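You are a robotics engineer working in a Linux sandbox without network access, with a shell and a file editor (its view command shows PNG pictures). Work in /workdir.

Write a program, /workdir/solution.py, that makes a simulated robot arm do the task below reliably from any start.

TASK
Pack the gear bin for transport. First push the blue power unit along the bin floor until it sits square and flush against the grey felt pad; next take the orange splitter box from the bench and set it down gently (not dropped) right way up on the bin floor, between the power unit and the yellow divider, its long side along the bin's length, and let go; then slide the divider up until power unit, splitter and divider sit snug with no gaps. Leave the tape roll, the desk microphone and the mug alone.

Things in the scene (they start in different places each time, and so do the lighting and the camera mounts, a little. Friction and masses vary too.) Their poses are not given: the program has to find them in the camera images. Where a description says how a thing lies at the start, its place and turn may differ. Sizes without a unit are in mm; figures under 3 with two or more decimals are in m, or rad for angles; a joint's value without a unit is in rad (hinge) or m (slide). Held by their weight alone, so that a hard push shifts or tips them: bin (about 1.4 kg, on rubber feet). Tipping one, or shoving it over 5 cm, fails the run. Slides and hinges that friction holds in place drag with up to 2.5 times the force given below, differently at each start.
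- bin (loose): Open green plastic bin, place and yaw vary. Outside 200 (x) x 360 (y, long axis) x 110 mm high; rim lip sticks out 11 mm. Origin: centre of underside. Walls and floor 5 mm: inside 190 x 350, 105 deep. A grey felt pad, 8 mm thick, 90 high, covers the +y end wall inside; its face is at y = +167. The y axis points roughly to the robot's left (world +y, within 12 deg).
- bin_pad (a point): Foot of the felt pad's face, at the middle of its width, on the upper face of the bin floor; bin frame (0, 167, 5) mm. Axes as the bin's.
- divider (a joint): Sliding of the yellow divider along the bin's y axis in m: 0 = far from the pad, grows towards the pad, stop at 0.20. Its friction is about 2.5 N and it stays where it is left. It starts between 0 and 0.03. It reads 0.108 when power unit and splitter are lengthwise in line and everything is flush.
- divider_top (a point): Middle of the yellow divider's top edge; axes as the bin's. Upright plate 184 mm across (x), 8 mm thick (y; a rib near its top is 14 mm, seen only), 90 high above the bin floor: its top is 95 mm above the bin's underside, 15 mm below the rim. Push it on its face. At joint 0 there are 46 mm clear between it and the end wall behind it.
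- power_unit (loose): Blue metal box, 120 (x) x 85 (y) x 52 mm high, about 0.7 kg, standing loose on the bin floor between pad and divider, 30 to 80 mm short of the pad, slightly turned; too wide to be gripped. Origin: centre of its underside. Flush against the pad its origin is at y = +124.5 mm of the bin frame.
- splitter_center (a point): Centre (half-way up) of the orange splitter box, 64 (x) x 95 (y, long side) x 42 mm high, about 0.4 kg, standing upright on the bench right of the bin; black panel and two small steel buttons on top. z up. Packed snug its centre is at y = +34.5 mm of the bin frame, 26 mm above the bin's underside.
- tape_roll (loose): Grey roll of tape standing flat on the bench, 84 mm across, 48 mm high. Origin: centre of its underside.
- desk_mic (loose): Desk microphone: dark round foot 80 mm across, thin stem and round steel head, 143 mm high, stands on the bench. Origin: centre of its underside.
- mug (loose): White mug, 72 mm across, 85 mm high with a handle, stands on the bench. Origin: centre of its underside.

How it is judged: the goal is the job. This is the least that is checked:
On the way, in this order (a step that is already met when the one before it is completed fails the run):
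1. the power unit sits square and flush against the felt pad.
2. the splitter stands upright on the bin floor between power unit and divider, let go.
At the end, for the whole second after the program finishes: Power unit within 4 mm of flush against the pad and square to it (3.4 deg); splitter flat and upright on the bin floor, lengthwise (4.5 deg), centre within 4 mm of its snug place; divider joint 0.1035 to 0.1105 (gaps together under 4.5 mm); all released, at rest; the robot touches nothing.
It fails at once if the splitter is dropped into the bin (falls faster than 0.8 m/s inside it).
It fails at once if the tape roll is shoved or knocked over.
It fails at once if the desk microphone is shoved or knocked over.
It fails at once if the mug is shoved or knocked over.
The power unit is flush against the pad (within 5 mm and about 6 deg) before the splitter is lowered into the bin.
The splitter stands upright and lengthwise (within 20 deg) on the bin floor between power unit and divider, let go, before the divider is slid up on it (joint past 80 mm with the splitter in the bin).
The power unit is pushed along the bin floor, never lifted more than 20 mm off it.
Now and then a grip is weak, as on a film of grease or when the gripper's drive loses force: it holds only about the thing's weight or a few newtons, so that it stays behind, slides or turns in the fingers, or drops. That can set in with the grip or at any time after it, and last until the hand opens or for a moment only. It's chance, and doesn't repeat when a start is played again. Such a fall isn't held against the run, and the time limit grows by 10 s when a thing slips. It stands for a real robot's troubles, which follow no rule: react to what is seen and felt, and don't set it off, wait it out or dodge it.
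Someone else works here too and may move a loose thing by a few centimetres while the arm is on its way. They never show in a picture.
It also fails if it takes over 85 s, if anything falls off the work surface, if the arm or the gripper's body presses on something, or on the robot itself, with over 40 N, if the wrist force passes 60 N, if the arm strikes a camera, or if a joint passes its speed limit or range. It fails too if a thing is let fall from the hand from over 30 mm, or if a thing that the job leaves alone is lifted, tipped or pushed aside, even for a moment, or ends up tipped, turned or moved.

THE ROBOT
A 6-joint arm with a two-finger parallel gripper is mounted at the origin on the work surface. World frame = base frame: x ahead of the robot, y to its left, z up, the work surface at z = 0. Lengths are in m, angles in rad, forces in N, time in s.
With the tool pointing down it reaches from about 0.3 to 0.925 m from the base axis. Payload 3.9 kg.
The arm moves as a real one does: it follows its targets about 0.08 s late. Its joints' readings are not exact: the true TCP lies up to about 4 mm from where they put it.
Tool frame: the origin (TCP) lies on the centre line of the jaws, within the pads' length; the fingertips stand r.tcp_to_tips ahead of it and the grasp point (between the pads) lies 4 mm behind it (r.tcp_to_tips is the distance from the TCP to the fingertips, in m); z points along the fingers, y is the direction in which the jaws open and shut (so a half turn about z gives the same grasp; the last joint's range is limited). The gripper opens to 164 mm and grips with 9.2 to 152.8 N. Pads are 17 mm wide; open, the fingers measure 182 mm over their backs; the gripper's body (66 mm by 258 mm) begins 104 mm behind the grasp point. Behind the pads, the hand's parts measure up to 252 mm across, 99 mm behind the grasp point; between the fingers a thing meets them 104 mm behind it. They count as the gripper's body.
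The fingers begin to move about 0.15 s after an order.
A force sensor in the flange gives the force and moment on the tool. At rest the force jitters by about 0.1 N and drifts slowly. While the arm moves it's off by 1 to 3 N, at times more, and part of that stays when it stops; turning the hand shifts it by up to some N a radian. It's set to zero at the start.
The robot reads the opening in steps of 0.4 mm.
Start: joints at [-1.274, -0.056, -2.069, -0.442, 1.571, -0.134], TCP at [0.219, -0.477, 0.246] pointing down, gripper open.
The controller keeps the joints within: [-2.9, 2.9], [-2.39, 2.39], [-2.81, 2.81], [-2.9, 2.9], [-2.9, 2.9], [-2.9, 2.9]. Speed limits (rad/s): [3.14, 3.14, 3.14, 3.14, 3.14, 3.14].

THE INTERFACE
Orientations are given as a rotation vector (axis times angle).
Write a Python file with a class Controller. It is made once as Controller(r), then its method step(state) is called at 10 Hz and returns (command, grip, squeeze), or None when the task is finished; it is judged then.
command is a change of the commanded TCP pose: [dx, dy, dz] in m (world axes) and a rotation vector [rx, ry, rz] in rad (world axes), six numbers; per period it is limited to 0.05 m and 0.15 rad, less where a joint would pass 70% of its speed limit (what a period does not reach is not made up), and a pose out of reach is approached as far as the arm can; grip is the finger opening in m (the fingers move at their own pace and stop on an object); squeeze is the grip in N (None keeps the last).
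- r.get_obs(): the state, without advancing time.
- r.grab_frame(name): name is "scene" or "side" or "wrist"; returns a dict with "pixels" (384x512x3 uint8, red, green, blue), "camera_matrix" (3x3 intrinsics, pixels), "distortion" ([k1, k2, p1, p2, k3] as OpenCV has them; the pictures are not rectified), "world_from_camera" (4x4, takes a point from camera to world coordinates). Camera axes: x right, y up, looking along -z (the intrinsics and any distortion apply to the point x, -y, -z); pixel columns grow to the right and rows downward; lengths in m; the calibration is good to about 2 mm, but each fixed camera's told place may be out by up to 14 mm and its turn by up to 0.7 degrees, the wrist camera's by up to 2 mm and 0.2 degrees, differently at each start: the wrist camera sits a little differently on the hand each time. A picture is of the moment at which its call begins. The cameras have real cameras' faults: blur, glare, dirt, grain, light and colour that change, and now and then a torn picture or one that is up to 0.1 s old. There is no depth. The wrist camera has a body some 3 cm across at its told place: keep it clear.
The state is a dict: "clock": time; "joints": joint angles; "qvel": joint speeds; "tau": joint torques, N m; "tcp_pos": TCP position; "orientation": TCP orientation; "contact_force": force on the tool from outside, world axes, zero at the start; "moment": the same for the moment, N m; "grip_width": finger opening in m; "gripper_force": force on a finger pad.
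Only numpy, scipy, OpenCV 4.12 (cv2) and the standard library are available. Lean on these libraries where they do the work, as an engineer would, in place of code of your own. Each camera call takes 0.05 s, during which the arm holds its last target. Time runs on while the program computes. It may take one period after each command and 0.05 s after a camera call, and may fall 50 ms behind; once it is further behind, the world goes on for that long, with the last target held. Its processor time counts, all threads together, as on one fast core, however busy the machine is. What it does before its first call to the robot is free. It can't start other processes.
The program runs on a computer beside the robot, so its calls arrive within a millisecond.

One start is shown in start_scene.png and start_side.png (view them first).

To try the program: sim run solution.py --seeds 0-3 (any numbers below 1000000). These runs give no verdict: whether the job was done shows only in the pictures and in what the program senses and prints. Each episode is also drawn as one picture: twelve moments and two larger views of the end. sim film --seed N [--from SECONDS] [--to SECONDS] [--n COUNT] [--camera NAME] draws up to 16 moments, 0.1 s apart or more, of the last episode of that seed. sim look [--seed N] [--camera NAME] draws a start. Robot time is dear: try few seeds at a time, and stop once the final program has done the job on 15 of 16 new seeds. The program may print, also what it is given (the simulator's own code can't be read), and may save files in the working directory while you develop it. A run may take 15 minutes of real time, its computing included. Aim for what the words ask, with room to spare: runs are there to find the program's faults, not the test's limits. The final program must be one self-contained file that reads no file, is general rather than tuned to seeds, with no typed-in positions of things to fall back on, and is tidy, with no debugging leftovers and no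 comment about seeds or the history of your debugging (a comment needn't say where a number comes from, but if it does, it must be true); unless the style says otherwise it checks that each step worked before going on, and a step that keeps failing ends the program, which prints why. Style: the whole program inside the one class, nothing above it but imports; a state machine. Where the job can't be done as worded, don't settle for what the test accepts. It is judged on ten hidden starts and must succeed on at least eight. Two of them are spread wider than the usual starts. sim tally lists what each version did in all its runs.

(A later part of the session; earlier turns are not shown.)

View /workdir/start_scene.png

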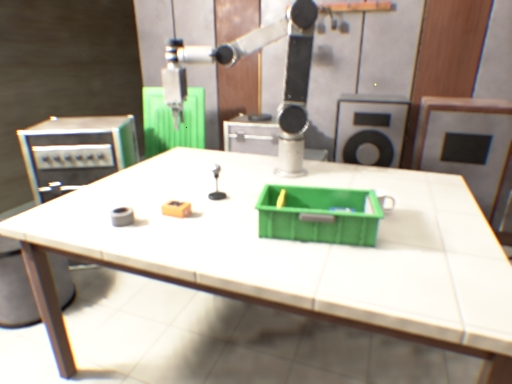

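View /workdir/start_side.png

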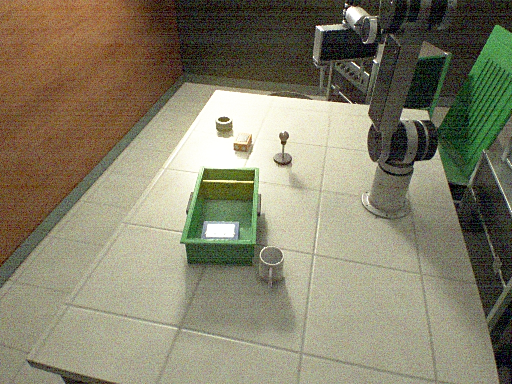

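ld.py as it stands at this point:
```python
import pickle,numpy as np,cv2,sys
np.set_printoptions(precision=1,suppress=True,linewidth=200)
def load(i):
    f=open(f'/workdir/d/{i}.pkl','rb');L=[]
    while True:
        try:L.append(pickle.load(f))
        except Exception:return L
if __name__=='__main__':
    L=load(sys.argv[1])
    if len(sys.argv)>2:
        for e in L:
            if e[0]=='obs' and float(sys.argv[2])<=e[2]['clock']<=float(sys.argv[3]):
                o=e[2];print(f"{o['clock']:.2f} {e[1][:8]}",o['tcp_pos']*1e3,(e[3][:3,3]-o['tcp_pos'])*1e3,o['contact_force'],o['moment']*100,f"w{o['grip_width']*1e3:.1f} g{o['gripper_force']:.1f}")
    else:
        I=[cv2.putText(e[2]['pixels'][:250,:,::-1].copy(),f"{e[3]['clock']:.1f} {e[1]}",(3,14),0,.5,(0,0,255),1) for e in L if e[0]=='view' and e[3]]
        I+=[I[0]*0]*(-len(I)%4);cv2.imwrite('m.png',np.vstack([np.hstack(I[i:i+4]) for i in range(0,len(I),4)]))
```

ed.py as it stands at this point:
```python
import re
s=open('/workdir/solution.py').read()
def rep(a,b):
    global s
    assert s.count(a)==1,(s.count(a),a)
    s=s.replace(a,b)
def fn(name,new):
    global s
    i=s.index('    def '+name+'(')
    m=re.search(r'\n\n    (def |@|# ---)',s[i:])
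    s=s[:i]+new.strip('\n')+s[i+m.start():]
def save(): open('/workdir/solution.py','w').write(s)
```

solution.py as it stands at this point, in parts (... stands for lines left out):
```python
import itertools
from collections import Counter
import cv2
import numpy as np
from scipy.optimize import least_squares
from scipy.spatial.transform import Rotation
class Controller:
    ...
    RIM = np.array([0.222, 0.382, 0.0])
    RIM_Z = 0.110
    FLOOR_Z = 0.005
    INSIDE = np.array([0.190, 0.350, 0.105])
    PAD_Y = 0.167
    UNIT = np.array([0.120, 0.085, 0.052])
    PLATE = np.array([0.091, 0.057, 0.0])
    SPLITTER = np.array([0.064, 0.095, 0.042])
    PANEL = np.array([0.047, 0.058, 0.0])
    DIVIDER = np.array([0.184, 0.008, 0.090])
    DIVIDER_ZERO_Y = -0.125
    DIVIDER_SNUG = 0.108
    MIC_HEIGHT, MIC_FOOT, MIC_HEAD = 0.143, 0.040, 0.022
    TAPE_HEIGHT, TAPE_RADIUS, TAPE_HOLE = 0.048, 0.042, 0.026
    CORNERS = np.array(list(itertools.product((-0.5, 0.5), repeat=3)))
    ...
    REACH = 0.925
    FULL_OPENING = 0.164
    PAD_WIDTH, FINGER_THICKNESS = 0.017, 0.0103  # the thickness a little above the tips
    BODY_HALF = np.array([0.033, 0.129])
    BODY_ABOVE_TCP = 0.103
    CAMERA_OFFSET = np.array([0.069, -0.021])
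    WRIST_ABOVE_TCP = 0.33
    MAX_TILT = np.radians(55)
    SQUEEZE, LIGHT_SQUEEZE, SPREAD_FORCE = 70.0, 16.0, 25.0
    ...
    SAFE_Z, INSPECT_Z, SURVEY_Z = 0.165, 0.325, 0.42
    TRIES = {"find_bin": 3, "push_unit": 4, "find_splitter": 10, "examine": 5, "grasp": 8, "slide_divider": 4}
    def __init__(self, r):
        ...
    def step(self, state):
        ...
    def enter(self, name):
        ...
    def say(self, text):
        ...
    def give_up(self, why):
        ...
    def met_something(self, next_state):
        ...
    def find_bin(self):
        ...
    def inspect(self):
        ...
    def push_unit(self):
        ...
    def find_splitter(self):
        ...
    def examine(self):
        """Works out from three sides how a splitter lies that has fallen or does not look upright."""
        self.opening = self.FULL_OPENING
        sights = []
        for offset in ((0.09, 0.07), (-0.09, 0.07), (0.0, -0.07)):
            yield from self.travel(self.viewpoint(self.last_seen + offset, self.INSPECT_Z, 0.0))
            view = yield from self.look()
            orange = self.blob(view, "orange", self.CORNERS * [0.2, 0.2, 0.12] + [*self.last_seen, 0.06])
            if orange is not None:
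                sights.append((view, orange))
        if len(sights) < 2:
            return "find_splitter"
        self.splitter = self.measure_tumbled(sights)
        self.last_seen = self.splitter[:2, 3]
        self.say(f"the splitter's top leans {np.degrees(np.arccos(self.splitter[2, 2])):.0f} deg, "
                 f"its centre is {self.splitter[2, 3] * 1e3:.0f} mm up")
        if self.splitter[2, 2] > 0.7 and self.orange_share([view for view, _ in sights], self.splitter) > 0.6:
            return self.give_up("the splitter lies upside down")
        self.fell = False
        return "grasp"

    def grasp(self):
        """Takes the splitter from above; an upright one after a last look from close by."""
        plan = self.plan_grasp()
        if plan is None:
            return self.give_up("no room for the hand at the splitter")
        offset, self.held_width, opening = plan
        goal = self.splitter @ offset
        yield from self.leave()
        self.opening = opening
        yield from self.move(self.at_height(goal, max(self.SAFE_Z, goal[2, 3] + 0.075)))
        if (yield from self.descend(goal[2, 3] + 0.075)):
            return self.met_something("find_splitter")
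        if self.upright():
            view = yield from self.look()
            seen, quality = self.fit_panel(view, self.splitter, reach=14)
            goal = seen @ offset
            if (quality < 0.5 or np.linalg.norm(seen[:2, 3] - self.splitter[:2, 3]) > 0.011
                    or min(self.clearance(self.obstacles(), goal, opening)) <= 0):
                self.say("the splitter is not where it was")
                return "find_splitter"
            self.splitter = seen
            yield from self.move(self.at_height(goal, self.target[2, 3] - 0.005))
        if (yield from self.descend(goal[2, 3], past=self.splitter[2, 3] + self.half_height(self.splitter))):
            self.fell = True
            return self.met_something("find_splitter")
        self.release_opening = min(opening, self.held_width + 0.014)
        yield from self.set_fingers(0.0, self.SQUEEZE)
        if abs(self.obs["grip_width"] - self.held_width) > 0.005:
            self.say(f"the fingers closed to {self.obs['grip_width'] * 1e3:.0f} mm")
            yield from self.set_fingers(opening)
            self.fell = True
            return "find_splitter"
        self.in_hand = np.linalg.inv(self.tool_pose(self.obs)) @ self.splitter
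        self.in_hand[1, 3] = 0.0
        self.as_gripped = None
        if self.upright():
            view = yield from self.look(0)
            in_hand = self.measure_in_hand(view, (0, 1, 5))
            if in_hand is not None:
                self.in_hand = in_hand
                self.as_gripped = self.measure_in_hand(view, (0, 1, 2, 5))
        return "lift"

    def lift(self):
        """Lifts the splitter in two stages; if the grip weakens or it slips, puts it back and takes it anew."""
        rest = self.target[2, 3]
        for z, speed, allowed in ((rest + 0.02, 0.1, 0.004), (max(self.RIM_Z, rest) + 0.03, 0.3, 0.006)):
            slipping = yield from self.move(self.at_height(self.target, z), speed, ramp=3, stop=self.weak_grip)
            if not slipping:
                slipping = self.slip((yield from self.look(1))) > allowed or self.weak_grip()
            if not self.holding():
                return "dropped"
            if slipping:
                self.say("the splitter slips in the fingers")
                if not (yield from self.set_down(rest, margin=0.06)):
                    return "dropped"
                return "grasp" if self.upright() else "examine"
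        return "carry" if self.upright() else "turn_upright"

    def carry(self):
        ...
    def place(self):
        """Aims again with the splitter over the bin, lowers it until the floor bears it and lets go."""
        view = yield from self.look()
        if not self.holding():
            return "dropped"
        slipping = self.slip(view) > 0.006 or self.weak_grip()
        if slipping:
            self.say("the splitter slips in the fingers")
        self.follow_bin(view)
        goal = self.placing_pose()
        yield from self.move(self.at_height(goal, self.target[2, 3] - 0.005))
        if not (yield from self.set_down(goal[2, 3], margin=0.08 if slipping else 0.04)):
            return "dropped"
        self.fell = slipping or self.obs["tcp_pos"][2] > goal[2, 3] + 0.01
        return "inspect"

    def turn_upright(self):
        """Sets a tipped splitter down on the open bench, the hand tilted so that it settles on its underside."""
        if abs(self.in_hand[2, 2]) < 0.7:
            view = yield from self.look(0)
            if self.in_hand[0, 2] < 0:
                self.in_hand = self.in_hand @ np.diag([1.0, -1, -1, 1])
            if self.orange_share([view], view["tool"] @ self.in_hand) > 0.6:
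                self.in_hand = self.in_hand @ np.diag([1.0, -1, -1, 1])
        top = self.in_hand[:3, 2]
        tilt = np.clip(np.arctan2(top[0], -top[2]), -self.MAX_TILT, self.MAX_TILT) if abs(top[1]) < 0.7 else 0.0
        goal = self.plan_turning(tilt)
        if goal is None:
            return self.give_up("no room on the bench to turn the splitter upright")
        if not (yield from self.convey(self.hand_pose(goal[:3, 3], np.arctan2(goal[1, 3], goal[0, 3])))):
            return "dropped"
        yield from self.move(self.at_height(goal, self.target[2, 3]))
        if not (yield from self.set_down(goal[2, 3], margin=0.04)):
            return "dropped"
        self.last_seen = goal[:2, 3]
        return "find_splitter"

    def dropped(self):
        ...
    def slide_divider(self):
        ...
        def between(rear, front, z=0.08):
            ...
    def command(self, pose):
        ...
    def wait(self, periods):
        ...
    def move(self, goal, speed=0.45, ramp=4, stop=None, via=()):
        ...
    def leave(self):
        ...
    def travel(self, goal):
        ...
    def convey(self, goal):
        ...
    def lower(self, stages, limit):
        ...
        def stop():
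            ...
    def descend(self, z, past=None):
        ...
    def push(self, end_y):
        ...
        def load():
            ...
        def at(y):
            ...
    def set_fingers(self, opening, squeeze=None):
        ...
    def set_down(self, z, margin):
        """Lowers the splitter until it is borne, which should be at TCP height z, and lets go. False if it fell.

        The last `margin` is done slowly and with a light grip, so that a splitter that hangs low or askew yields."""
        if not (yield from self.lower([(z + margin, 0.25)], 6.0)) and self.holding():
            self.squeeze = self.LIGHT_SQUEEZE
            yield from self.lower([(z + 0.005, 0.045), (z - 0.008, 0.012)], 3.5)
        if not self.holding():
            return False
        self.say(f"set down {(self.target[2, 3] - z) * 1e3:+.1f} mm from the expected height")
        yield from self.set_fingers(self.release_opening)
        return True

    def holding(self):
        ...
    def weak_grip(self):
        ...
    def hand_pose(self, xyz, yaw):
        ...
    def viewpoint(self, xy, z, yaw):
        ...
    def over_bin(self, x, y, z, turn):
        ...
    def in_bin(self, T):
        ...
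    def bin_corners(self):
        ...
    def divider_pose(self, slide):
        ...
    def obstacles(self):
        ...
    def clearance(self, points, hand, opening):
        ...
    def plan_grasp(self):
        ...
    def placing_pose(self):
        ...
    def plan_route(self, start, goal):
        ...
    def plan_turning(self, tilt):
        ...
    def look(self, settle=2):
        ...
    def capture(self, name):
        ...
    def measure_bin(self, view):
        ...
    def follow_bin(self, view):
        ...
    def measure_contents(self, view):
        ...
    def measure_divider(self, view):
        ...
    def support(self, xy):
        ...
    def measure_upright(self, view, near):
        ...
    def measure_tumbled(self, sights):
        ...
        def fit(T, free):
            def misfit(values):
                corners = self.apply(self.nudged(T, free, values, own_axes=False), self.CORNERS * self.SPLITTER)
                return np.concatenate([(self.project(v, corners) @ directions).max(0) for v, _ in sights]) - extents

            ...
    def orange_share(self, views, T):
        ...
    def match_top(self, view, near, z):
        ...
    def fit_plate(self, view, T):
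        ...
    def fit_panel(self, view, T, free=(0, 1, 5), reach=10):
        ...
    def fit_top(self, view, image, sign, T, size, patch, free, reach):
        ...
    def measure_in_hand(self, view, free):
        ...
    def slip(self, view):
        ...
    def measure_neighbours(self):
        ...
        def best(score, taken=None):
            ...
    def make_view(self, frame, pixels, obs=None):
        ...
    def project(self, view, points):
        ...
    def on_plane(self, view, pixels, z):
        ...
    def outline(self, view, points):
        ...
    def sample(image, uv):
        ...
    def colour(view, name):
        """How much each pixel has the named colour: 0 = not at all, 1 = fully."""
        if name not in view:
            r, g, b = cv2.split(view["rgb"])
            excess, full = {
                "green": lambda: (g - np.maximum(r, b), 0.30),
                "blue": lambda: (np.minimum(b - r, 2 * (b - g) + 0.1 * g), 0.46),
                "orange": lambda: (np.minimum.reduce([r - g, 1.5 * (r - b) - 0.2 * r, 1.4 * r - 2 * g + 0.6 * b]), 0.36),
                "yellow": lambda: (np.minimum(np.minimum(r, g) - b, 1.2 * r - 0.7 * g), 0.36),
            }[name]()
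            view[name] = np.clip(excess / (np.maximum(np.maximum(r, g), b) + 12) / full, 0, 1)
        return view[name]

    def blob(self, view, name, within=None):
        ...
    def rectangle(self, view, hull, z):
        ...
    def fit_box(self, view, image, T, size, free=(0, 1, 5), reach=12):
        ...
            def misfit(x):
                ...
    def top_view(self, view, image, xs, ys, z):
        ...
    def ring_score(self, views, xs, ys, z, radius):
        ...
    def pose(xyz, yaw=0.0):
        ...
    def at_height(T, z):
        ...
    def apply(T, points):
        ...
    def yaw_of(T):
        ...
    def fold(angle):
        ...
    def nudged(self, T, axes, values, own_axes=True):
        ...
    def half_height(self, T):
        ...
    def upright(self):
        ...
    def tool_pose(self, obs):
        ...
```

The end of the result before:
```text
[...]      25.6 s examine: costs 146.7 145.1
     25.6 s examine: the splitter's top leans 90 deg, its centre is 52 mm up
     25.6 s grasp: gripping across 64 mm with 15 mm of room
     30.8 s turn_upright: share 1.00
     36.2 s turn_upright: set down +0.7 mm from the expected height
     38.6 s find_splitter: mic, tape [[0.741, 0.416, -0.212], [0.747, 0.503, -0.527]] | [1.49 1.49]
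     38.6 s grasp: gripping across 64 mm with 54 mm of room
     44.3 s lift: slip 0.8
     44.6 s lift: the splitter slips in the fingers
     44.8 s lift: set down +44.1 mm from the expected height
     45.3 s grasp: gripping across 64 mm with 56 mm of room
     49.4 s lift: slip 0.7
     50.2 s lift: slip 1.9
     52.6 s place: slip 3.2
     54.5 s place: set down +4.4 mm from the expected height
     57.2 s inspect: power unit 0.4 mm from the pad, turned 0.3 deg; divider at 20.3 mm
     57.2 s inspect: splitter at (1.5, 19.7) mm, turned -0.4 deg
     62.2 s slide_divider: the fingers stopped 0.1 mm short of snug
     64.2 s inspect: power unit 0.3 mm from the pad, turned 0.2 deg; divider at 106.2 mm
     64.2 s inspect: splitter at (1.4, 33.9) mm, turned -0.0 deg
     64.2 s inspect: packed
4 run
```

```bash
cd /workdir; python3 ld.py r9401232742 44.0 45.8 | cut -c1-130;  python3 ld.py r9401232742 53.8 55 | cut -c1-130; python3 ld.py r9401232742 48.1 49.1 | cut -c1-130; python3 ld.py r9401211539 52 53 | cut -c1-130;python3 - <<'E'
from ld import *
from solution import Controller
c=Controller.__new__(Controller)
rows=[]
for rid in('r9401279257','r9401212286','r9401211539','r9401232742'):
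    V=[e for e in load(rid) if e[0]=='view' and e[1]=='examine'][:3]+[e for e in load(rid) if e[0]=='view' and e[1] in('turn_upright','place')][:1]
    row=[]
    for e in V:
        v=c.make_view(e[2],e[2]['pixels'],e[3]);im=e[2]['pixels'][:250,:,::-1].copy();h=c.blob(v,'orange');cv2.polylines(im,[h],True,(255,0,0));row.append(im)
    row+=[row[0]*0]*(4-len(row));rows.append(np.hstack(row))
cv2.imwrite('m.png',np.vstack(rows))
E
```

View /workdir/m.png

```text
44.09 lift [ 549.3 -369.7   34.1] [0.3 0.1 4.6] [-0.7  0.5 -3. ] [-2.9 -3.1  0.3] w63.4 g70.0
44.19 lift [ 549.8 -370.1   40.3] [-0.2  0.5  1.7] [-0.3  1.  -1.6] [-3.3 -4.  -0.2] w63.4 g70.0
44.29 lift [ 549.8 -370.2   42.8] [-0.3  0.5 -0.8] [-0.4  0.7 -1.6] [-1.6 -3.2 -0.5] w63.4 g70.0
44.54 lift [ 549.1 -369.6   44.7] [ 0.5 -0.1  5.5] [-1.3  1.2 -5. ] [ 3.4  3.6 -0.2] w63.4 g70.0
44.64 lift [ 549.1 -369.6   55.2] [ 0.5 -0.1 11.3] [-1.   1.6 -3.9] [ 1.9 -0.3 -0.3] w63.8 g26.8
44.74 lift [ 550.8 -371.    66.1] [-1.2  1.3 -4. ] [ 0.8 -0.8  2.5] [-17.1 -21.7   0.6] w63.8 g16.0
44.84 lift [ 550.3 -370.6   65.5] [-0.7  1.   0.7] [-0.8  0.3 -3.4] [-4.4  5.3  0.4] w63.8 g16.0
44.94 lift [ 549.6 -370.    66.3] [-0.   0.3 -0.1] [-0.6  0.6 -2.6] [ 1.9 -1.5  0.2] w63.8 g16.0
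45.04 lift [ 549.6 -370.    66.5] [-0.   0.3 -0.4] [-0.3  0.8  0.1] [-0.  -0.1  0. ] w67.0 g0.0
45.14 lift [ 549.6 -370.    66.6] [-0.   0.4 -0.5] [-0.4  0.5  0.2] [-1.7 -0.8 -0.5] w76.2 g0.0
45.24 lift [ 549.6 -370.    66.7] [-0.1  0.4 -0.5] [-0.2  0.8  0.1] [-1.3  0.1 -0.5] w77.8 g0.0
45.34 lift [ 549.7 -370.1   66.7] [-0.1  0.4 -0.6] [-0.1  0.7  0.1] [-1.9 -0.2 -0.5] w77.8 g0.0
45.44 grasp [ 549.2 -369.6   69.8] [ 0.4 -0.   7.3] [-0.8  1.2 -2.4] [2.1 3.  0.2] w77.8 g0.0
45.54 grasp [ 549.2 -369.6   83.9] [ 0.4 -0.  15.2] [-0.6  0.6 -2. ] [ 0.9  1.1 -0.4] w77.8 g0.0
45.64 grasp [ 549.4 -369.8  109.1] [ 0.2  0.2 22.9] [-0.4  1.  -3.5] [-0.1 -1.3  0. ] w77.8 g0.0
45.74 grasp [ 550.4 -370.7  139.4] [-0.8  1.  14.6] [0.6 0.5 1.8] [-5.5 -5.2 -0.7] w77.8 g0.0
53.84 place [605.8 165.8  53.5] [-0.3  0.3 -3.9] [-0.6  0.4 -2.8] [ 0.2 -2.   0. ] w63.8 g16.0
53.94 place [605.7 165.8  49. ] [-0.3  0.4 -3.8] [-0.8  0.7 -1.8] [ 0.4 -0.5 -0.7] w63.8 g16.0
54.04 place [605.6 165.8  44.6] [-0.2  0.4 -3.7] [-0.7  0.7 -2.1] [-0.2 -2.1 -0.9] w63.8 g16.0
54.14 place [605.6 165.7  40.2] [-0.2  0.4 -3.6] [-0.6  0.1 -2.1] [ 1.  -2.3 -0.5] w63.8 g16.0
54.24 place [605.6 165.7  35.8] [-0.2  0.4 -3.6] [-0.1  0.2 -1.8] [ 0.  -1.4 -0.8] w63.8 g16.0
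54.34 place [605.3 165.7  32.3] [ 0.1  0.5 -1.3] [-0.6  0.6 -2.7] [ 0.4  1.3 -0.6] w63.8 g16.0
54.44 place [606.  165.8  31.6] [-0.6  0.4 -1.8] [-1.   0.6  3.1] [-13.2  20.5  -5.2] w63.8 g16.0
54.54 place [606.2 165.8  31.5] [-0.8  0.4  0.1] [0.8 0.5 1.7] [-17.1 -31.9   1.3] w63.8 g16.0
54.64 place [605.6 165.7  31.6] [-0.1  0.5 -0. ] [-0.1  0.3  0.2] [ -7.4 -18.4   2.8] w63.8 g16.0
54.74 place [605.5 165.6  31.7] [-0.   0.5 -0.1] [-0.7  0.   1. ] [ 0.5 -0.2 -1.1] w67.0 g0.0
54.84 place [605.5 165.6  31.9] [-0.   0.5 -0.3] [-0.4  0.3  0.7] [ 0.1 -1.4 -0.9] w76.2 g0.0
54.94 place [605.5 165.6  32. ] [-0.   0.5 -0.4] [-0.5  0.3  0.9] [ 0.2 -1.3 -0.5] w77.8 g0.0
48.19 grasp [ 549.  -359.8   27.5] [-0.1  0.3 -5.5] [0.3 0.7 0.6] [-0.9  0.2 -0.4] w92.2 g0.0
48.29 grasp [ 548.6 -359.5   22.2] [ 0.3 -0.  -0.2] [-0.9  1.2 -1.1] [ 0.8  0.9 -0.5] w92.2 g0.0
48.39 grasp [ 548.9 -359.7   22.1] [ 0.1  0.2 -0.1] [-0.6  1.2  0.3] [-3.4 -1.9 -0.2] w88.6 g0.0
48.49 grasp [ 548.9 -359.7   22.2] [ 0.1  0.2 -0.2] [-0.6  0.9  0.2] [-2.  -2.2 -0.4] w75.8 g0.0
48.59 grasp [ 548.9 -359.7   22.2] [ 0.1  0.2 -0.2] [-0.8  0.3 -1.4] [-8.9 -1.8 -0.2] w63.4 g70.0
48.69 grasp [ 548.9 -359.7   22.1] [ 0.1  0.2 -0.1] [-0.8  0.8 -1.1] [-7.4 -4.2 -0.4] w63.4 g70.0
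48.99 lift [ 548.7 -359.5   23. ] [ 0.3 -0.   2.4] [-0.8  1.4 -2.8] [-0.7 -4.1 -0.1] w63.4 g70.0
49.09 lift [ 548.3 -359.2   27. ] [ 0.7 -0.3  5. ] [-1.   0.7 -3.8] [2.2 1.2 0.5] w63.4 g70.0
52.08 place [512.8  76.7  44.9] [-0.2  0.4 -3.7] [ 0.2 -2.5 -3.6] [ 2.2 -5.  -8.7] w63.8 g16.0
52.17 place [512.8  76.7  40.5] [-0.2  0.4 -3.6] [-0.8 -2.7 -3.8] [ 3.  -3.2 -9.7] w63.8 g16.0
52.27 place [512.8  76.8  36.1] [-0.2  0.4 -3.6] [-0.1 -2.5 -4. ] [ 3.2 -3.1 -8.3] w63.8 g16.0
52.38 place [512.5  76.8  32.7] [ 0.1  0.4 -1.4] [-0.7 -2.9 -4.9] [ 3.3 -1.2 -8.9] w63.8 g16.0
52.48 place [513.1  76.8  31.9] [-0.5  0.4 -1.7] [-1.6 -1.3  1.9] [ -0.3  28.1 -14. ] w63.8 g16.0
52.58 place [513.3  76.8  31.7] [-0.7  0.4  0.1] [ 1.1 -2.1 -0.9] [-23.2 -43.2  -3.2] w63.8 g16.0
52.67 place [512.5  76.7  31.9] [ 0.   0.4 -0. ] [-0.4 -2.1 -3. ] [ -4.9 -13.4  -6.1] w63.8 g16.0
52.77 place [512.5  76.7  32.1] [ 0.1  0.4 -0.2] [-0.7 -1.9  0.1] [ 2.9  2.5 -7.4] w67.0 g0.0
52.88 place [512.6  76.7  32.3] [-0.   0.4 -0.5] [-0.4 -2.3  0.5] [ 1.8 -2.6 -7.7] w76.2 g0.0
52.98 place [512.6  76.7  32.4] [-0.   0.4 -0.5] [-0.3 -2.   0.3] [ 2.  -2.  -7.1] w77.8 g0.0
```

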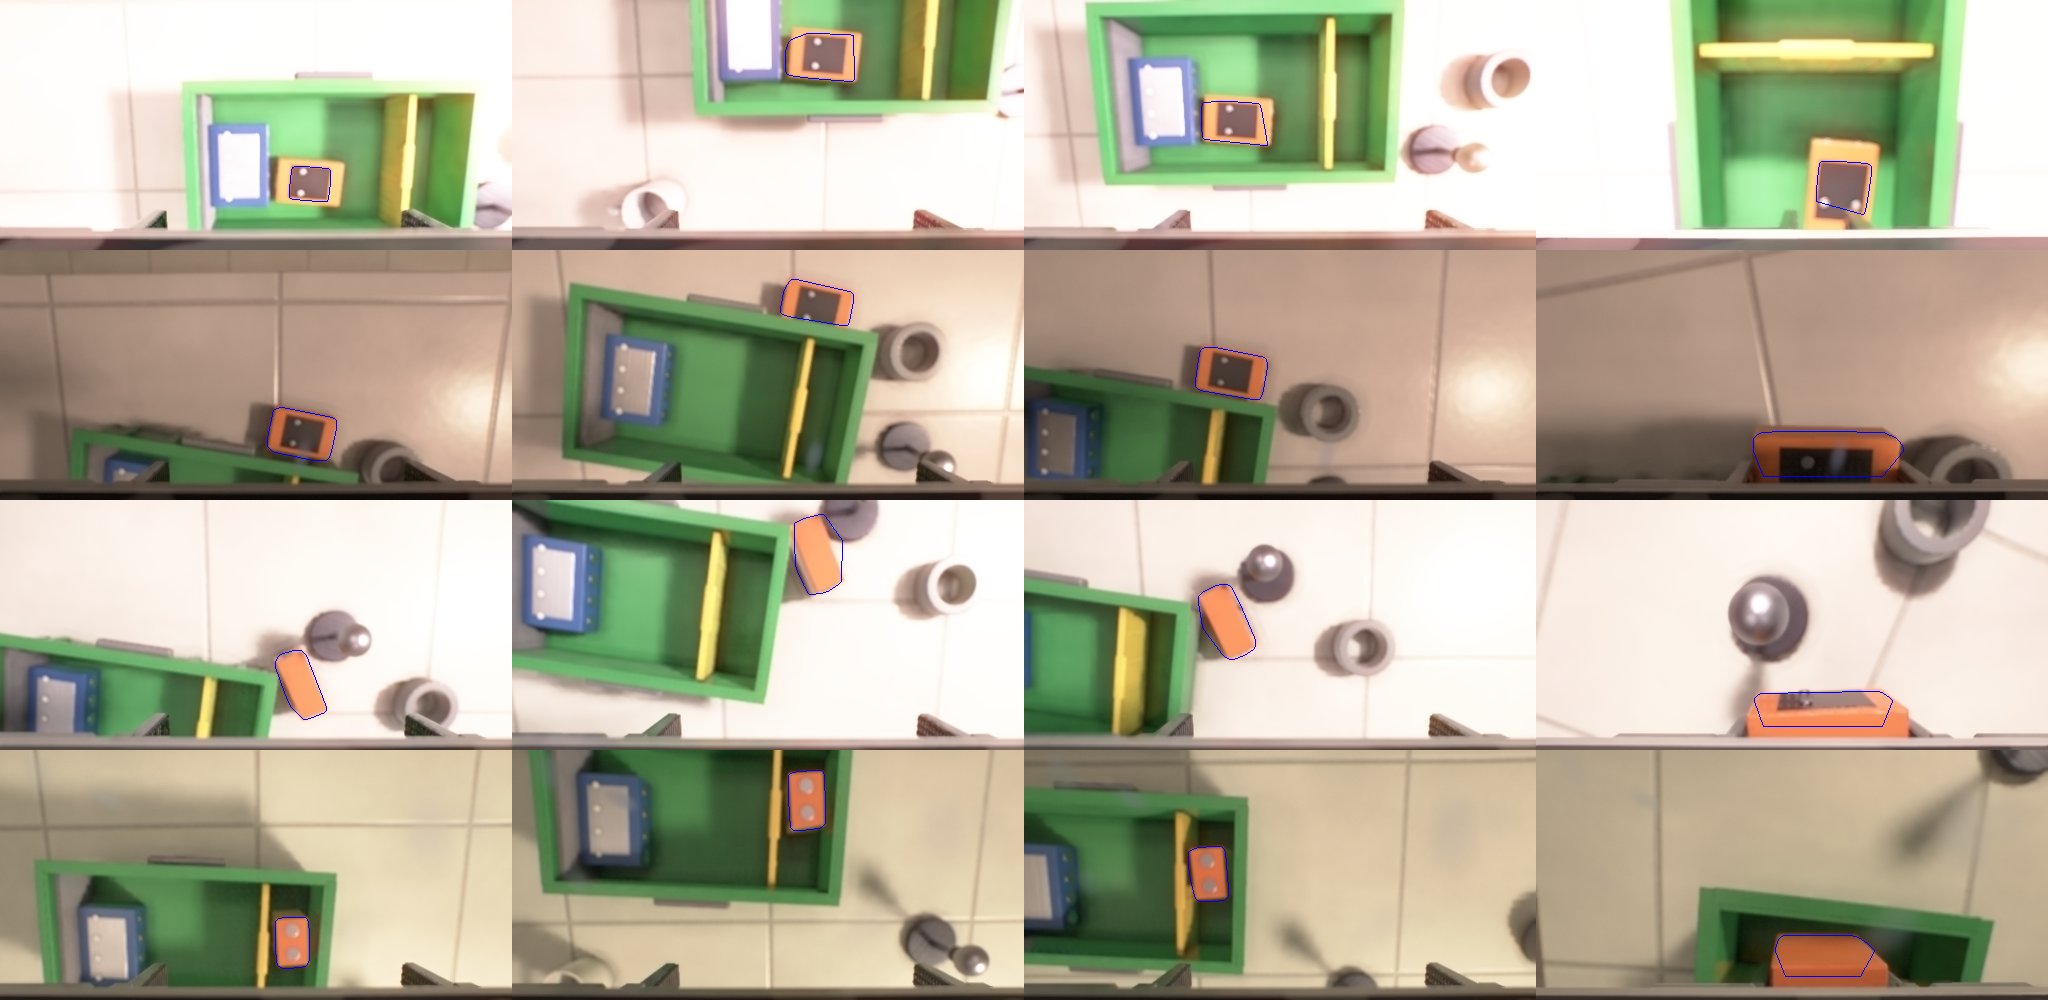

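```bash
cd /workdir; python3 - <<'E'
from ld import *
import glob,os
from solution import Controller
np.set_printoptions(precision=2)
c=Controller.__new__(Controller)
rows=[]
for rid in('r9401232742','r9401211539','r8837654989','r9401212286'):
    L=load(rid);k=[i for i,e in enumerate(L) if e[0]=='view' and e[1]=='place'][-1]
    V=[e for e in L[:k+1] if e[0]=='view'][-4:]
    t0=V[1][3]['clock'];print(rid,min(e[2]['gripper_force'] for e in L[:k] if e[0]=='obs' and e[2]['clock']>t0))
    rows.append(np.hstack([e[2]['pixels'][110:250,170:420,::-1] for e in V]))
cv2.imwrite('m.png',cv2.resize(np.vstack(rows),None,fx=2,fy=2))
for f in sorted(glob.glob('d/r*.pkl')):
    L=load(os.path.basename(f)[:-4]);V=[e for e in L if e[0]=='view' and e[1]=='inspect']
    if len(V)<3 or 'splitter' not in V[-1][4] and 0: continue
    e=V[-1]
    if 'bin' not in e[4] or 'divider' not in e[4]: continue
    vars(c).update(e[4]);v=c.make_view(e[2],e[2]['pixels'],e[3]);c.measure_bin(v)
    T=c.measure_upright(v,c.apply(c.bin,[0,.02,0])[:2]);d=c.measure_divider(v)
    if T is None or d is None: print(f,'none');continue
    px=lambda P:np.median(c.sample(v['rgb'],c.project(v,np.array(P))[None])[0],axis=0)
    o=px(c.apply(T,[[x,y,.021] for x in(-.015,0,.015) for y in(-.038,.038)]));y=px(c.apply(c.bin,[[x,d-.125,.095] for x in(-.07,-.05,0,.05,.07)]))
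    F=lambda p:np.array([(p[0]-p[1])/(p.max()+12),(p[0]-p[1])/(p[0]-p[2])])
    print(f,o.round(),F(o),y.round(),F(y))
E
```

View /workdir/m.png

```text
r9401232742 69.98022079467773
r9401211539 43.560174107551575
r8837654989 69.98637557029724
r9401212286 69.99423623085022
d/r8171042896.pkl [197. 125.  94.] [0.34 0.69] [198. 187. 123.] [0.05 0.15]
d/r8396648272.pkl [220. 138.  98.] [0.35 0.68] [228. 217. 133.] [0.04 0.11]
d/r8396660480.pkl [237. 160. 115.] [0.31 0.63] [242. 227. 136.] [0.06 0.14]
d/r8396856252.pkl [217. 131.  93.] [0.38 0.69] [219. 212. 125.] [0.03 0.08]
d/r8630623228.pkl [181. 118.  87.] [0.33 0.67] [230. 219. 138.] [0.04 0.11]
d/r8630719497.pkl [164. 109.  76.] [0.32 0.63] [222. 221. 131.] [0.   0.01]
d/r8630777735.pkl [167.  96.  68.] [0.4  0.72] [215. 207. 123.] [0.03 0.09]
d/r8630793203.pkl [194. 123.  84.] [0.35 0.65] [235. 239. 144.] [-0.02 -0.04]
d/r8772275646.pkl [182. 119.  88.] [0.33 0.67] [236. 225. 140.] [0.04 0.11]
d/r8772275647.pkl [166.  96.  68.] [0.39 0.71] [213. 205. 123.] [0.04 0.09]
d/r8837414958.pkl [162.  98.  65.] [0.37 0.66] [206. 199. 116.] [0.03 0.07]
d/r8837495875.pkl [178. 107.  72.] [0.37 0.67] [228. 234. 135.] [-0.02 -0.06]
d/r8837549329.pkl [171. 101.  70.] [0.39 0.7 ] [224. 228. 132.] [-0.02 -0.05]
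d/r8837654989.pkl [173. 106.  85.] [0.36 0.75] [213. 190. 123.] [0.1  0.26]
d/r8883115284.pkl [174. 108.  72.] [0.35 0.65] [220. 216. 128.] [0.02 0.05]
d/r8884266276.pkl [172. 101.  74.] [0.39 0.73] [232. 221. 133.] [0.04 0.11]
d/r8885990379.pkl [174. 103.  77.] [0.38 0.73] [227. 235. 144.] [-0.03 -0.1 ]
d/r8896724200.pkl [171. 101.  75.] [0.38 0.73] [232. 225. 133.] [0.03 0.07]
d/r9024840943.pkl [186. 117.  78.] [0.35 0.63] [196. 182. 110.] [0.07 0.16]
d/r9024890172.pkl [207. 129.  85.] [0.36 0.64] [225. 208. 128.] [0.07 0.18]
d/r9024968510.pkl none
d/r9025015543.pkl none
d/r9060199413.pkl none
d/r9063046458.pkl none
d/r9401211539.pkl [211. 122.  84.] [0.4 0.7] [250. 247. 147.] [0.01 0.03]
d/r9401212286.pkl [149.  93.  62.] [0.35 0.64] [200. 195. 117.] [0.02 0.05]
d/r9401232742.pkl [176.  98.  71.] [0.41 0.74] [224. 202. 128.] [0.09 0.23]
d/r9401279257.pkl [254. 202. 132.] [0.19 0.42] [254. 251. 168.] [0.01 0.03]
```

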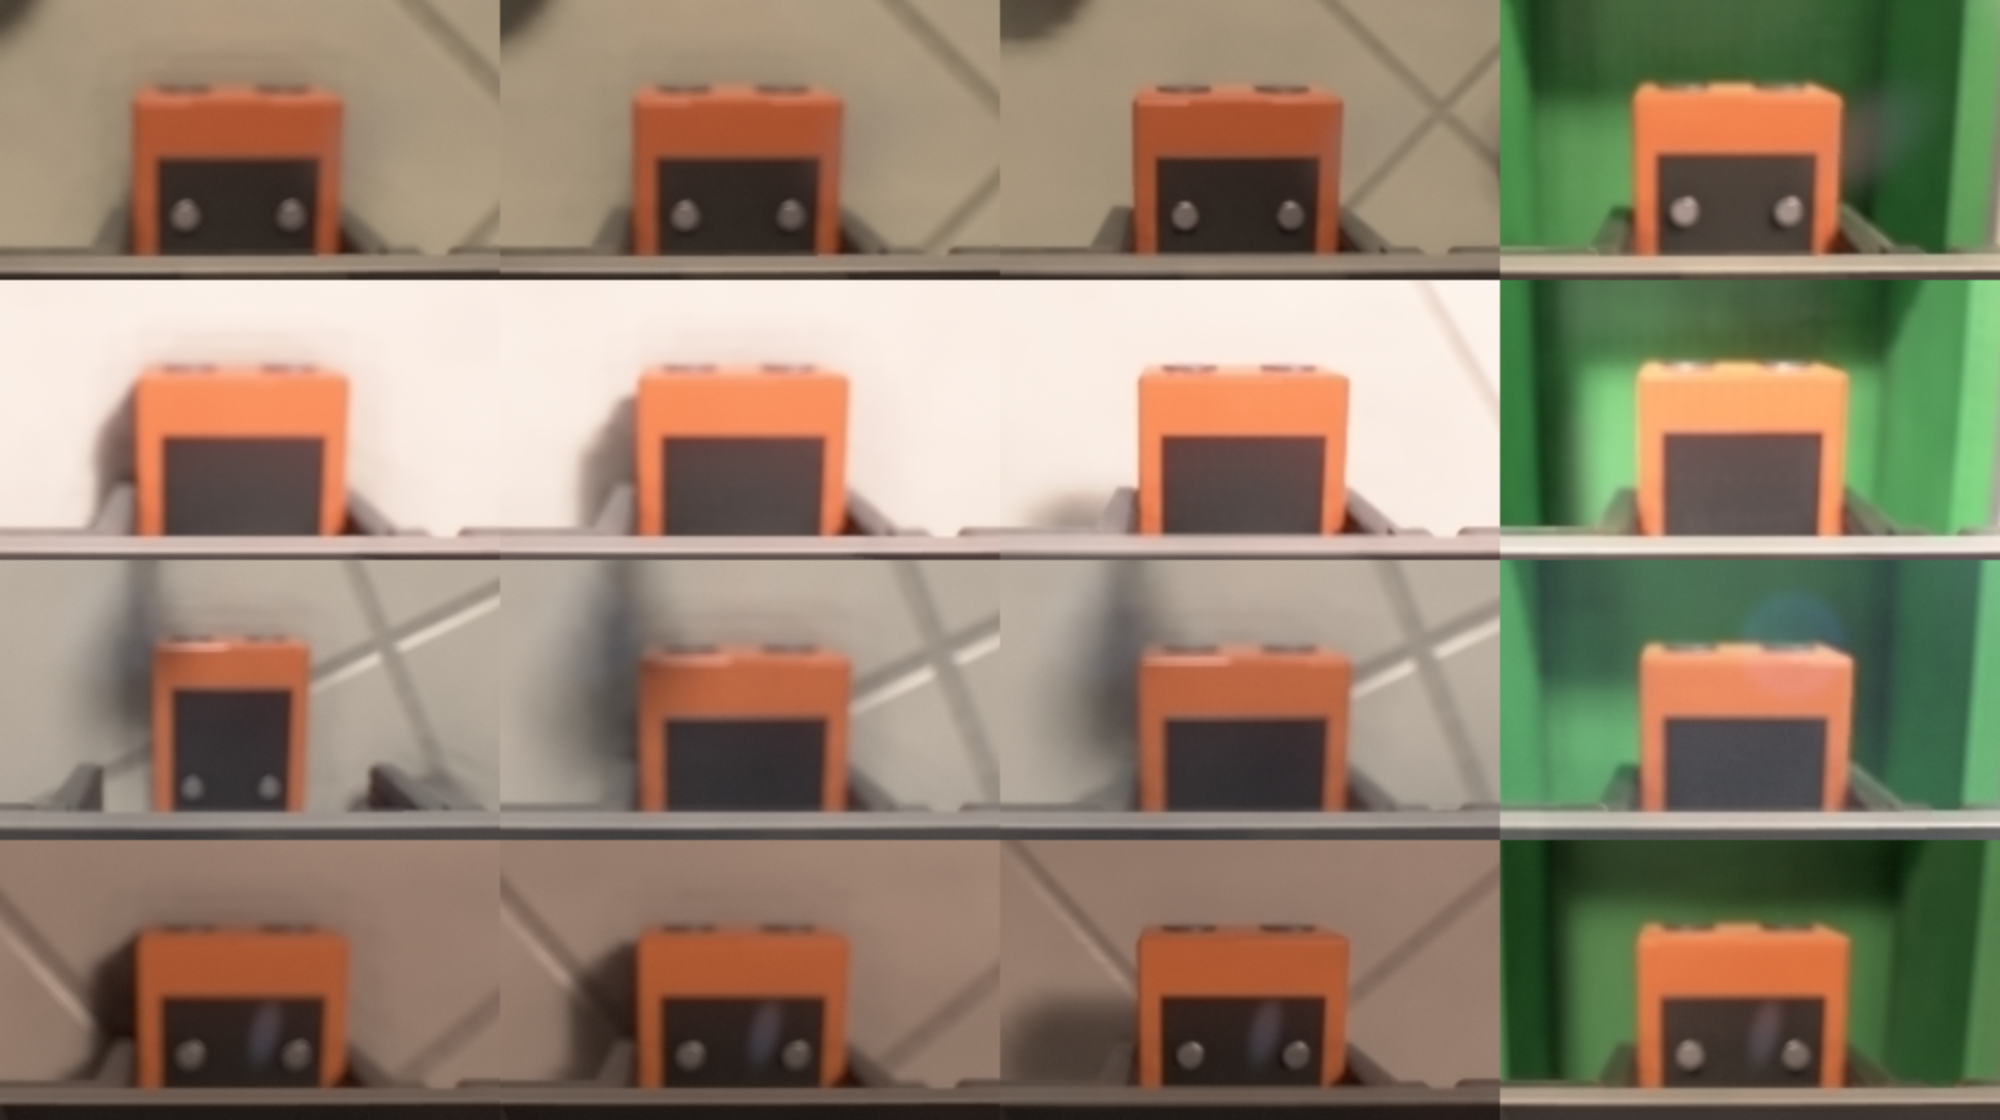

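```bash
cd /workdir; python3 - <<'E'
from ed import *
import ed
fn('lower','''
    def lower(self, stages, limit, loaded=False):
        """Goes down through (height, speed) stages. True if the hand met something or lost its load.

        Braking also shows as force, so a touch felt at speed only counts if a slow second try confirms it."""
        rest, creep = self.obs["contact_force"][2], 0.012

        def stopped(z, speed):
            def stop():
                return self.obs["contact_force"][2] - rest > limit + 20 * speed or (loaded and not self.holding())

            if not (yield from self.move(self.at_height(self.target, z), speed, 3 if speed > 0.1 else 1, stop)):
                return False
            yield self.command(self.at_height(self.target, self.obs["tcp_pos"][2]))
            return True

        for z, speed in stages:
            while z < self.target[2, 3] - 1e-4:
                if (yield from stopped(z, speed)):
                    if speed <= creep or (yield from stopped(self.target[2, 3] - 0.004, creep)):
                        return True
        return False
''')
fn('descend','''
    def descend(self, z, past=None, sure=True):
        """Lowers the empty hand to z, slowly while the fingertips pass the top of what they could land on."""
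        if past is None:
            return (yield from self.lower([(z, 0.25)], 7.0))
        level, doubt = past + self.r.tcp_to_tips, 0.005 if sure else 0.015
        return (yield from self.lower([(level + doubt, 0.25), (max(level - 0.006, z), 0.025),
                                       (z, 0.09 if sure else 0.025)], 7.0))
''')
rep('''        if (yield from self.descend(goal[2, 3], past=self.splitter[2, 3] + self.half_height(self.splitter))):''','''        top = self.splitter[2, 3] + self.half_height(self.splitter)
        if (yield from self.descend(goal[2, 3], past=top, sure=self.upright() and top < 0.05)):''')
rep("(z + margin, 0.25)], 6.0)) and self.holding():","(z + margin, 0.25)], 6.0, loaded=True)):")
rep("0.012)], 3.5)","0.012)], 3.5, loaded=True)")
rep('''            if not slipping:
                slipping = self.slip((yield from self.look(1))) > allowed or self.weak_grip()
''','''            if slipping:
                yield from self.wait(2)
            else:
                slipping = self.slip((yield from self.look(1))) > allowed or self.weak_grip()
''')
rep('''        yield from self.move(self.at_height(goal, self.target[2, 3]))
''','''        yield from self.move(self.at_height(goal, self.target[2, 3]))
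        yield from self.wait(2)
''')
rep('''        self.splitter = self.measure_tumbled(sights)
''','''        self.splitter = self.measure_level([view for view, _ in sights])
        if self.splitter is None:
            self.splitter = self.measure_tumbled(sights)
''')
fn('measure_upright','''
    def measure_upright(self, view, near, support=None):
        """The splitter's pose if it stands upright near the given place, else None."""
        support = self.support(near) if support is None else support
        guess = self.match_top(view, near, support + self.SPLITTER[2])
        pose, quality = self.fit_panel(view, self.at_height(guess, support + self.SPLITTER[2] / 2), reach=4)
        return pose if quality > 0.6 else None

    def measure_level(self, views):
        """The splitter's pose if two views agree that it stands upright at the height of something that can bear it."""
        options = []
        for support in (self.support(self.last_seen), self.FLOOR_Z + self.UNIT[2], self.RIM_Z - 0.005):
            poses = [T for T in (self.measure_upright(view, self.last_seen, support) for view in views) if T is not None]
            options += [(np.linalg.norm(a[:2, 3] - b[:2, 3]), a) for a, b in itertools.combinations(poses, 2)]
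            apart, pose = min(options, key=lambda option: option[0], default=(np.inf, None))
            if apart < 0.004:
                return pose
        return None
''')
rep('''                return np.concatenate([(self.project(v, corners) @ directions).max(0) for v, _ in sights]) - extents
''','''                excess = np.concatenate([(self.project(v, corners) @ directions).max(0) for v, _ in sights]) - extents
                # A part of the box may be hidden, so an outline that is too small counts for less.
                return np.where(excess > 0, np.log1p(abs(excess)), excess)
''')
rep('''        if self.splitter[2, 2] > 0.7 and''','''        if self.splitter[2, 2] > 0.7 and''')
i=ed.s.index("            excess, full = {");j=ed.s.index("            view[name] = np.clip")
ed.s=ed.s[:i]+'''            if name == "green":
                excess = (g - np.maximum(r, b)) / 0.30
            elif name == "blue":
                excess = np.minimum(b - r, 2 * (b - g) + 0.1 * g) / 0.46
            elif name == "yellow":
                excess = np.minimum(np.minimum(r, g) - b, 1.2 * r - 0.7 * g) / 0.36
            else:
                overexposed = np.clip((r - 230) / 20, 0, 1)
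                excess = np.minimum.reduce([r - g, 1.5 * (r - b) - 0.2 * r, 3 * r - 4 * g + b])
                excess *= (1 + overexposed) / 0.34
'''+ed.s[j:]
rep(" + 12) / full, 0, 1)"," + 12), 0, 1)")
save()
E
cat > t6.py <<'E'
from ld import *
import time
from solution import Controller
c=Controller.__new__(Controller);c.state='';rows=[]
for rid in sys.argv[1:]:
    V=[e for e in load(rid) if e[0]=='view' and e[1]=='examine'][:3];vars(c).update(V[0][4]);c.obs=V[0][3]
    vs=[c.make_view(e[2],e[2]['pixels'],e[3]) for e in V]
    S=[(v,c.blob(v,'orange',c.CORNERS*[.2,.2,.12]+[*c.last_seen,.06])) for v in vs]
    t=time.process_time();L=c.measure_level(vs);t1=time.process_time();T=c.measure_tumbled([s for s in S if s[1] is not None])
    print(rid,None if L is None else L[:3,3]*1e3,T[:3,3]*1e3,T[2,:3],t1-t,time.process_time()-t1)
    row=[]
    for e,(v,h) in zip(V,S):
        im=e[2]['pixels'][:250,:,::-1].copy();cv2.polylines(im,[h],True,(255,0,0));cv2.polylines(im,[c.outline(v,c.apply(T,c.CORNERS*c.SPLITTER))],True,(0,0,0));row.append(im)
    rows.append(np.hstack(row))
cv2.imwrite('m.png',np.vstack(rows))
E
OMP_NUM_THREADS=1 python3 t6.py r9401279257 r9401212286 r9401211539 r9401232742
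```

View /workdir/m.png

```text
 29.5 s : costs 37.7 32.8
r9401279257 [553.9 102.   26. ] [550.5 102.3  26. ] [0. 0. 1.] 0.12467652899999998 0.146108232
 25.8 s : costs 33.5 31.8
r9401212286 [670.  -73.7  21. ] [667.9 -73.2  21. ] [0. 0. 1.] 0.11876652199999993 0.148461112
 28.4 s : costs 54.4 46.5
r9401211539 None [ 565.  -187.9   32. ] [1. 0. 0.] 0.27425619700000003 0.18772221499999997
 23.6 s : costs 53.6 36.8
r9401232742 None [613.4   3.2  52.5] [0. 1. 0.] 0.3423398470000001 0.22109768099999982
```

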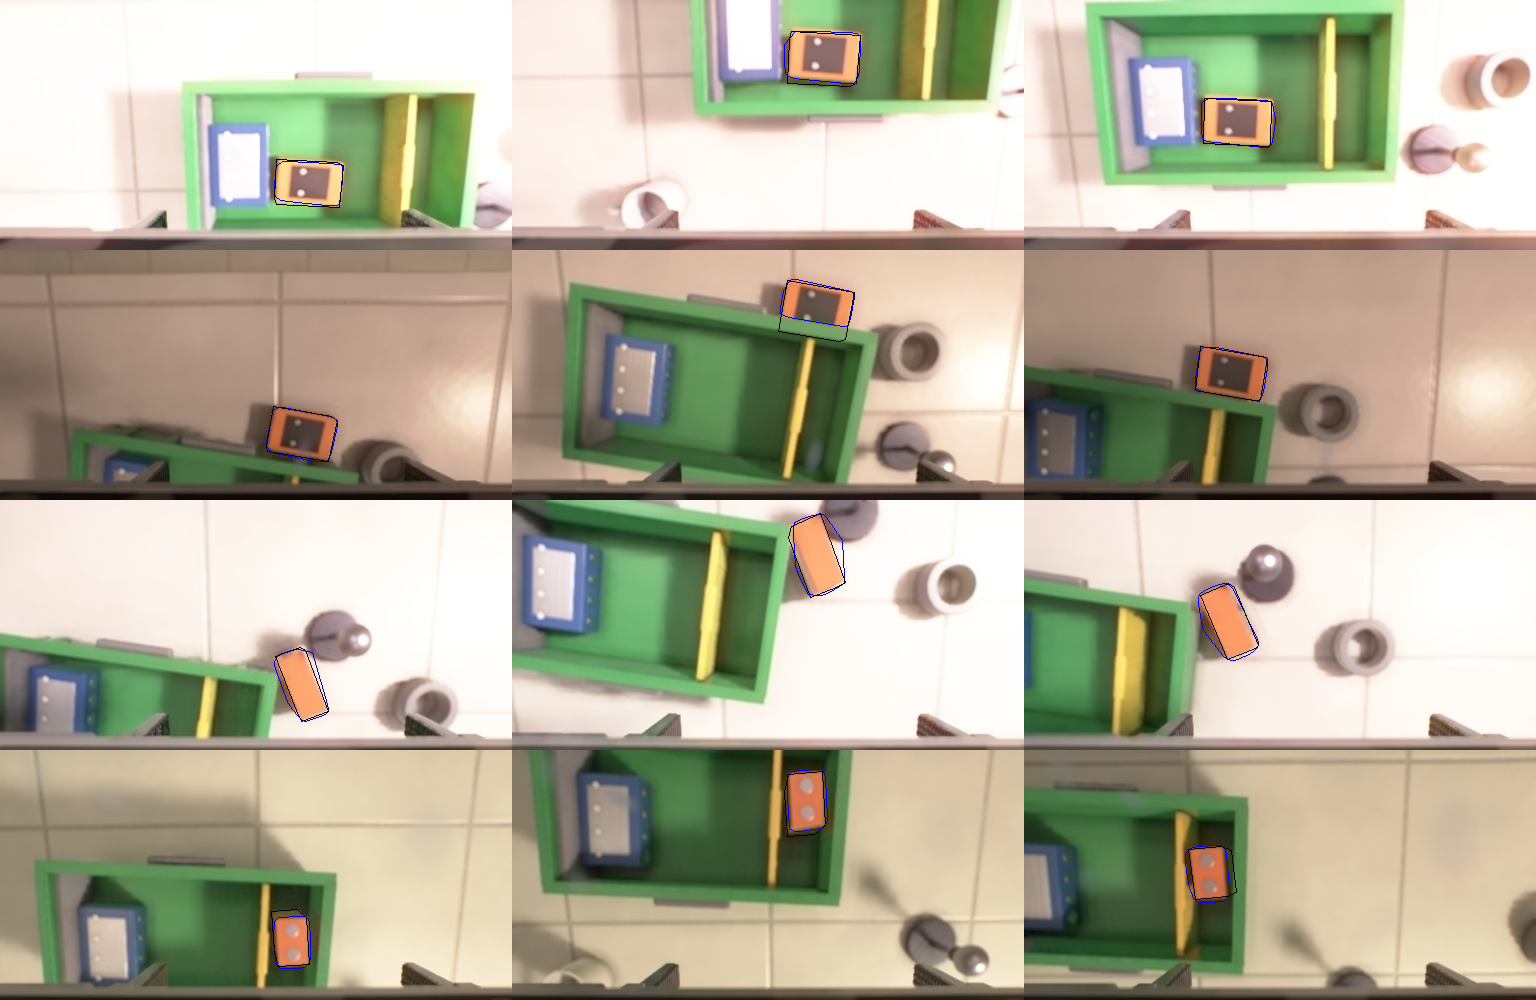

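```bash
cd /workdir; python3 - <<'E'
from ld import *
np.set_printoptions(precision=3)
O=[e[2] for r in('r9401232742','r9401212286','r8139477556') for e in load(r) if e[0]=='obs']
q=np.array([o['joints'] for o in O]);p=np.array([o['tcp_pos'] for o in O]);print(q.min(0),q.max(0))
k=abs(q[:,4]-1.571)<.003;q=q[k];p=p[k]
r=p[:,0]*np.cos(q[:,0])+p[:,1]*np.sin(q[:,0])
for s in(1,-1):
  a=q[:,1];b=a+s*q[:,2];A=np.c_[np.ones(len(a)),np.sin(a),np.cos(a),np.sin(b),np.cos(b)]
  for y in(r,p[:,2]):x=np.linalg.lstsq(A,y,rcond=None)[0];print(s,x,(A@x-y).std())
E
```

```text
[-2.101 -0.428 -2.324 -1.172  0.759 -2.101] [ 0.243  1.134 -0.001  0.497  2.414  1.779]
1 [0.425 0.135 0.291 0.12  0.178] 0.01642814632355034
1 [-0.087 -0.496  0.687  0.242  0.297] 0.023916424547787765
-1 [ 0.226  0.423 -0.002  0.355  0.001] 0.0006025941839316056
-1 [-0.021  0.     0.421 -0.     0.357] 0.0004567283372671874
```

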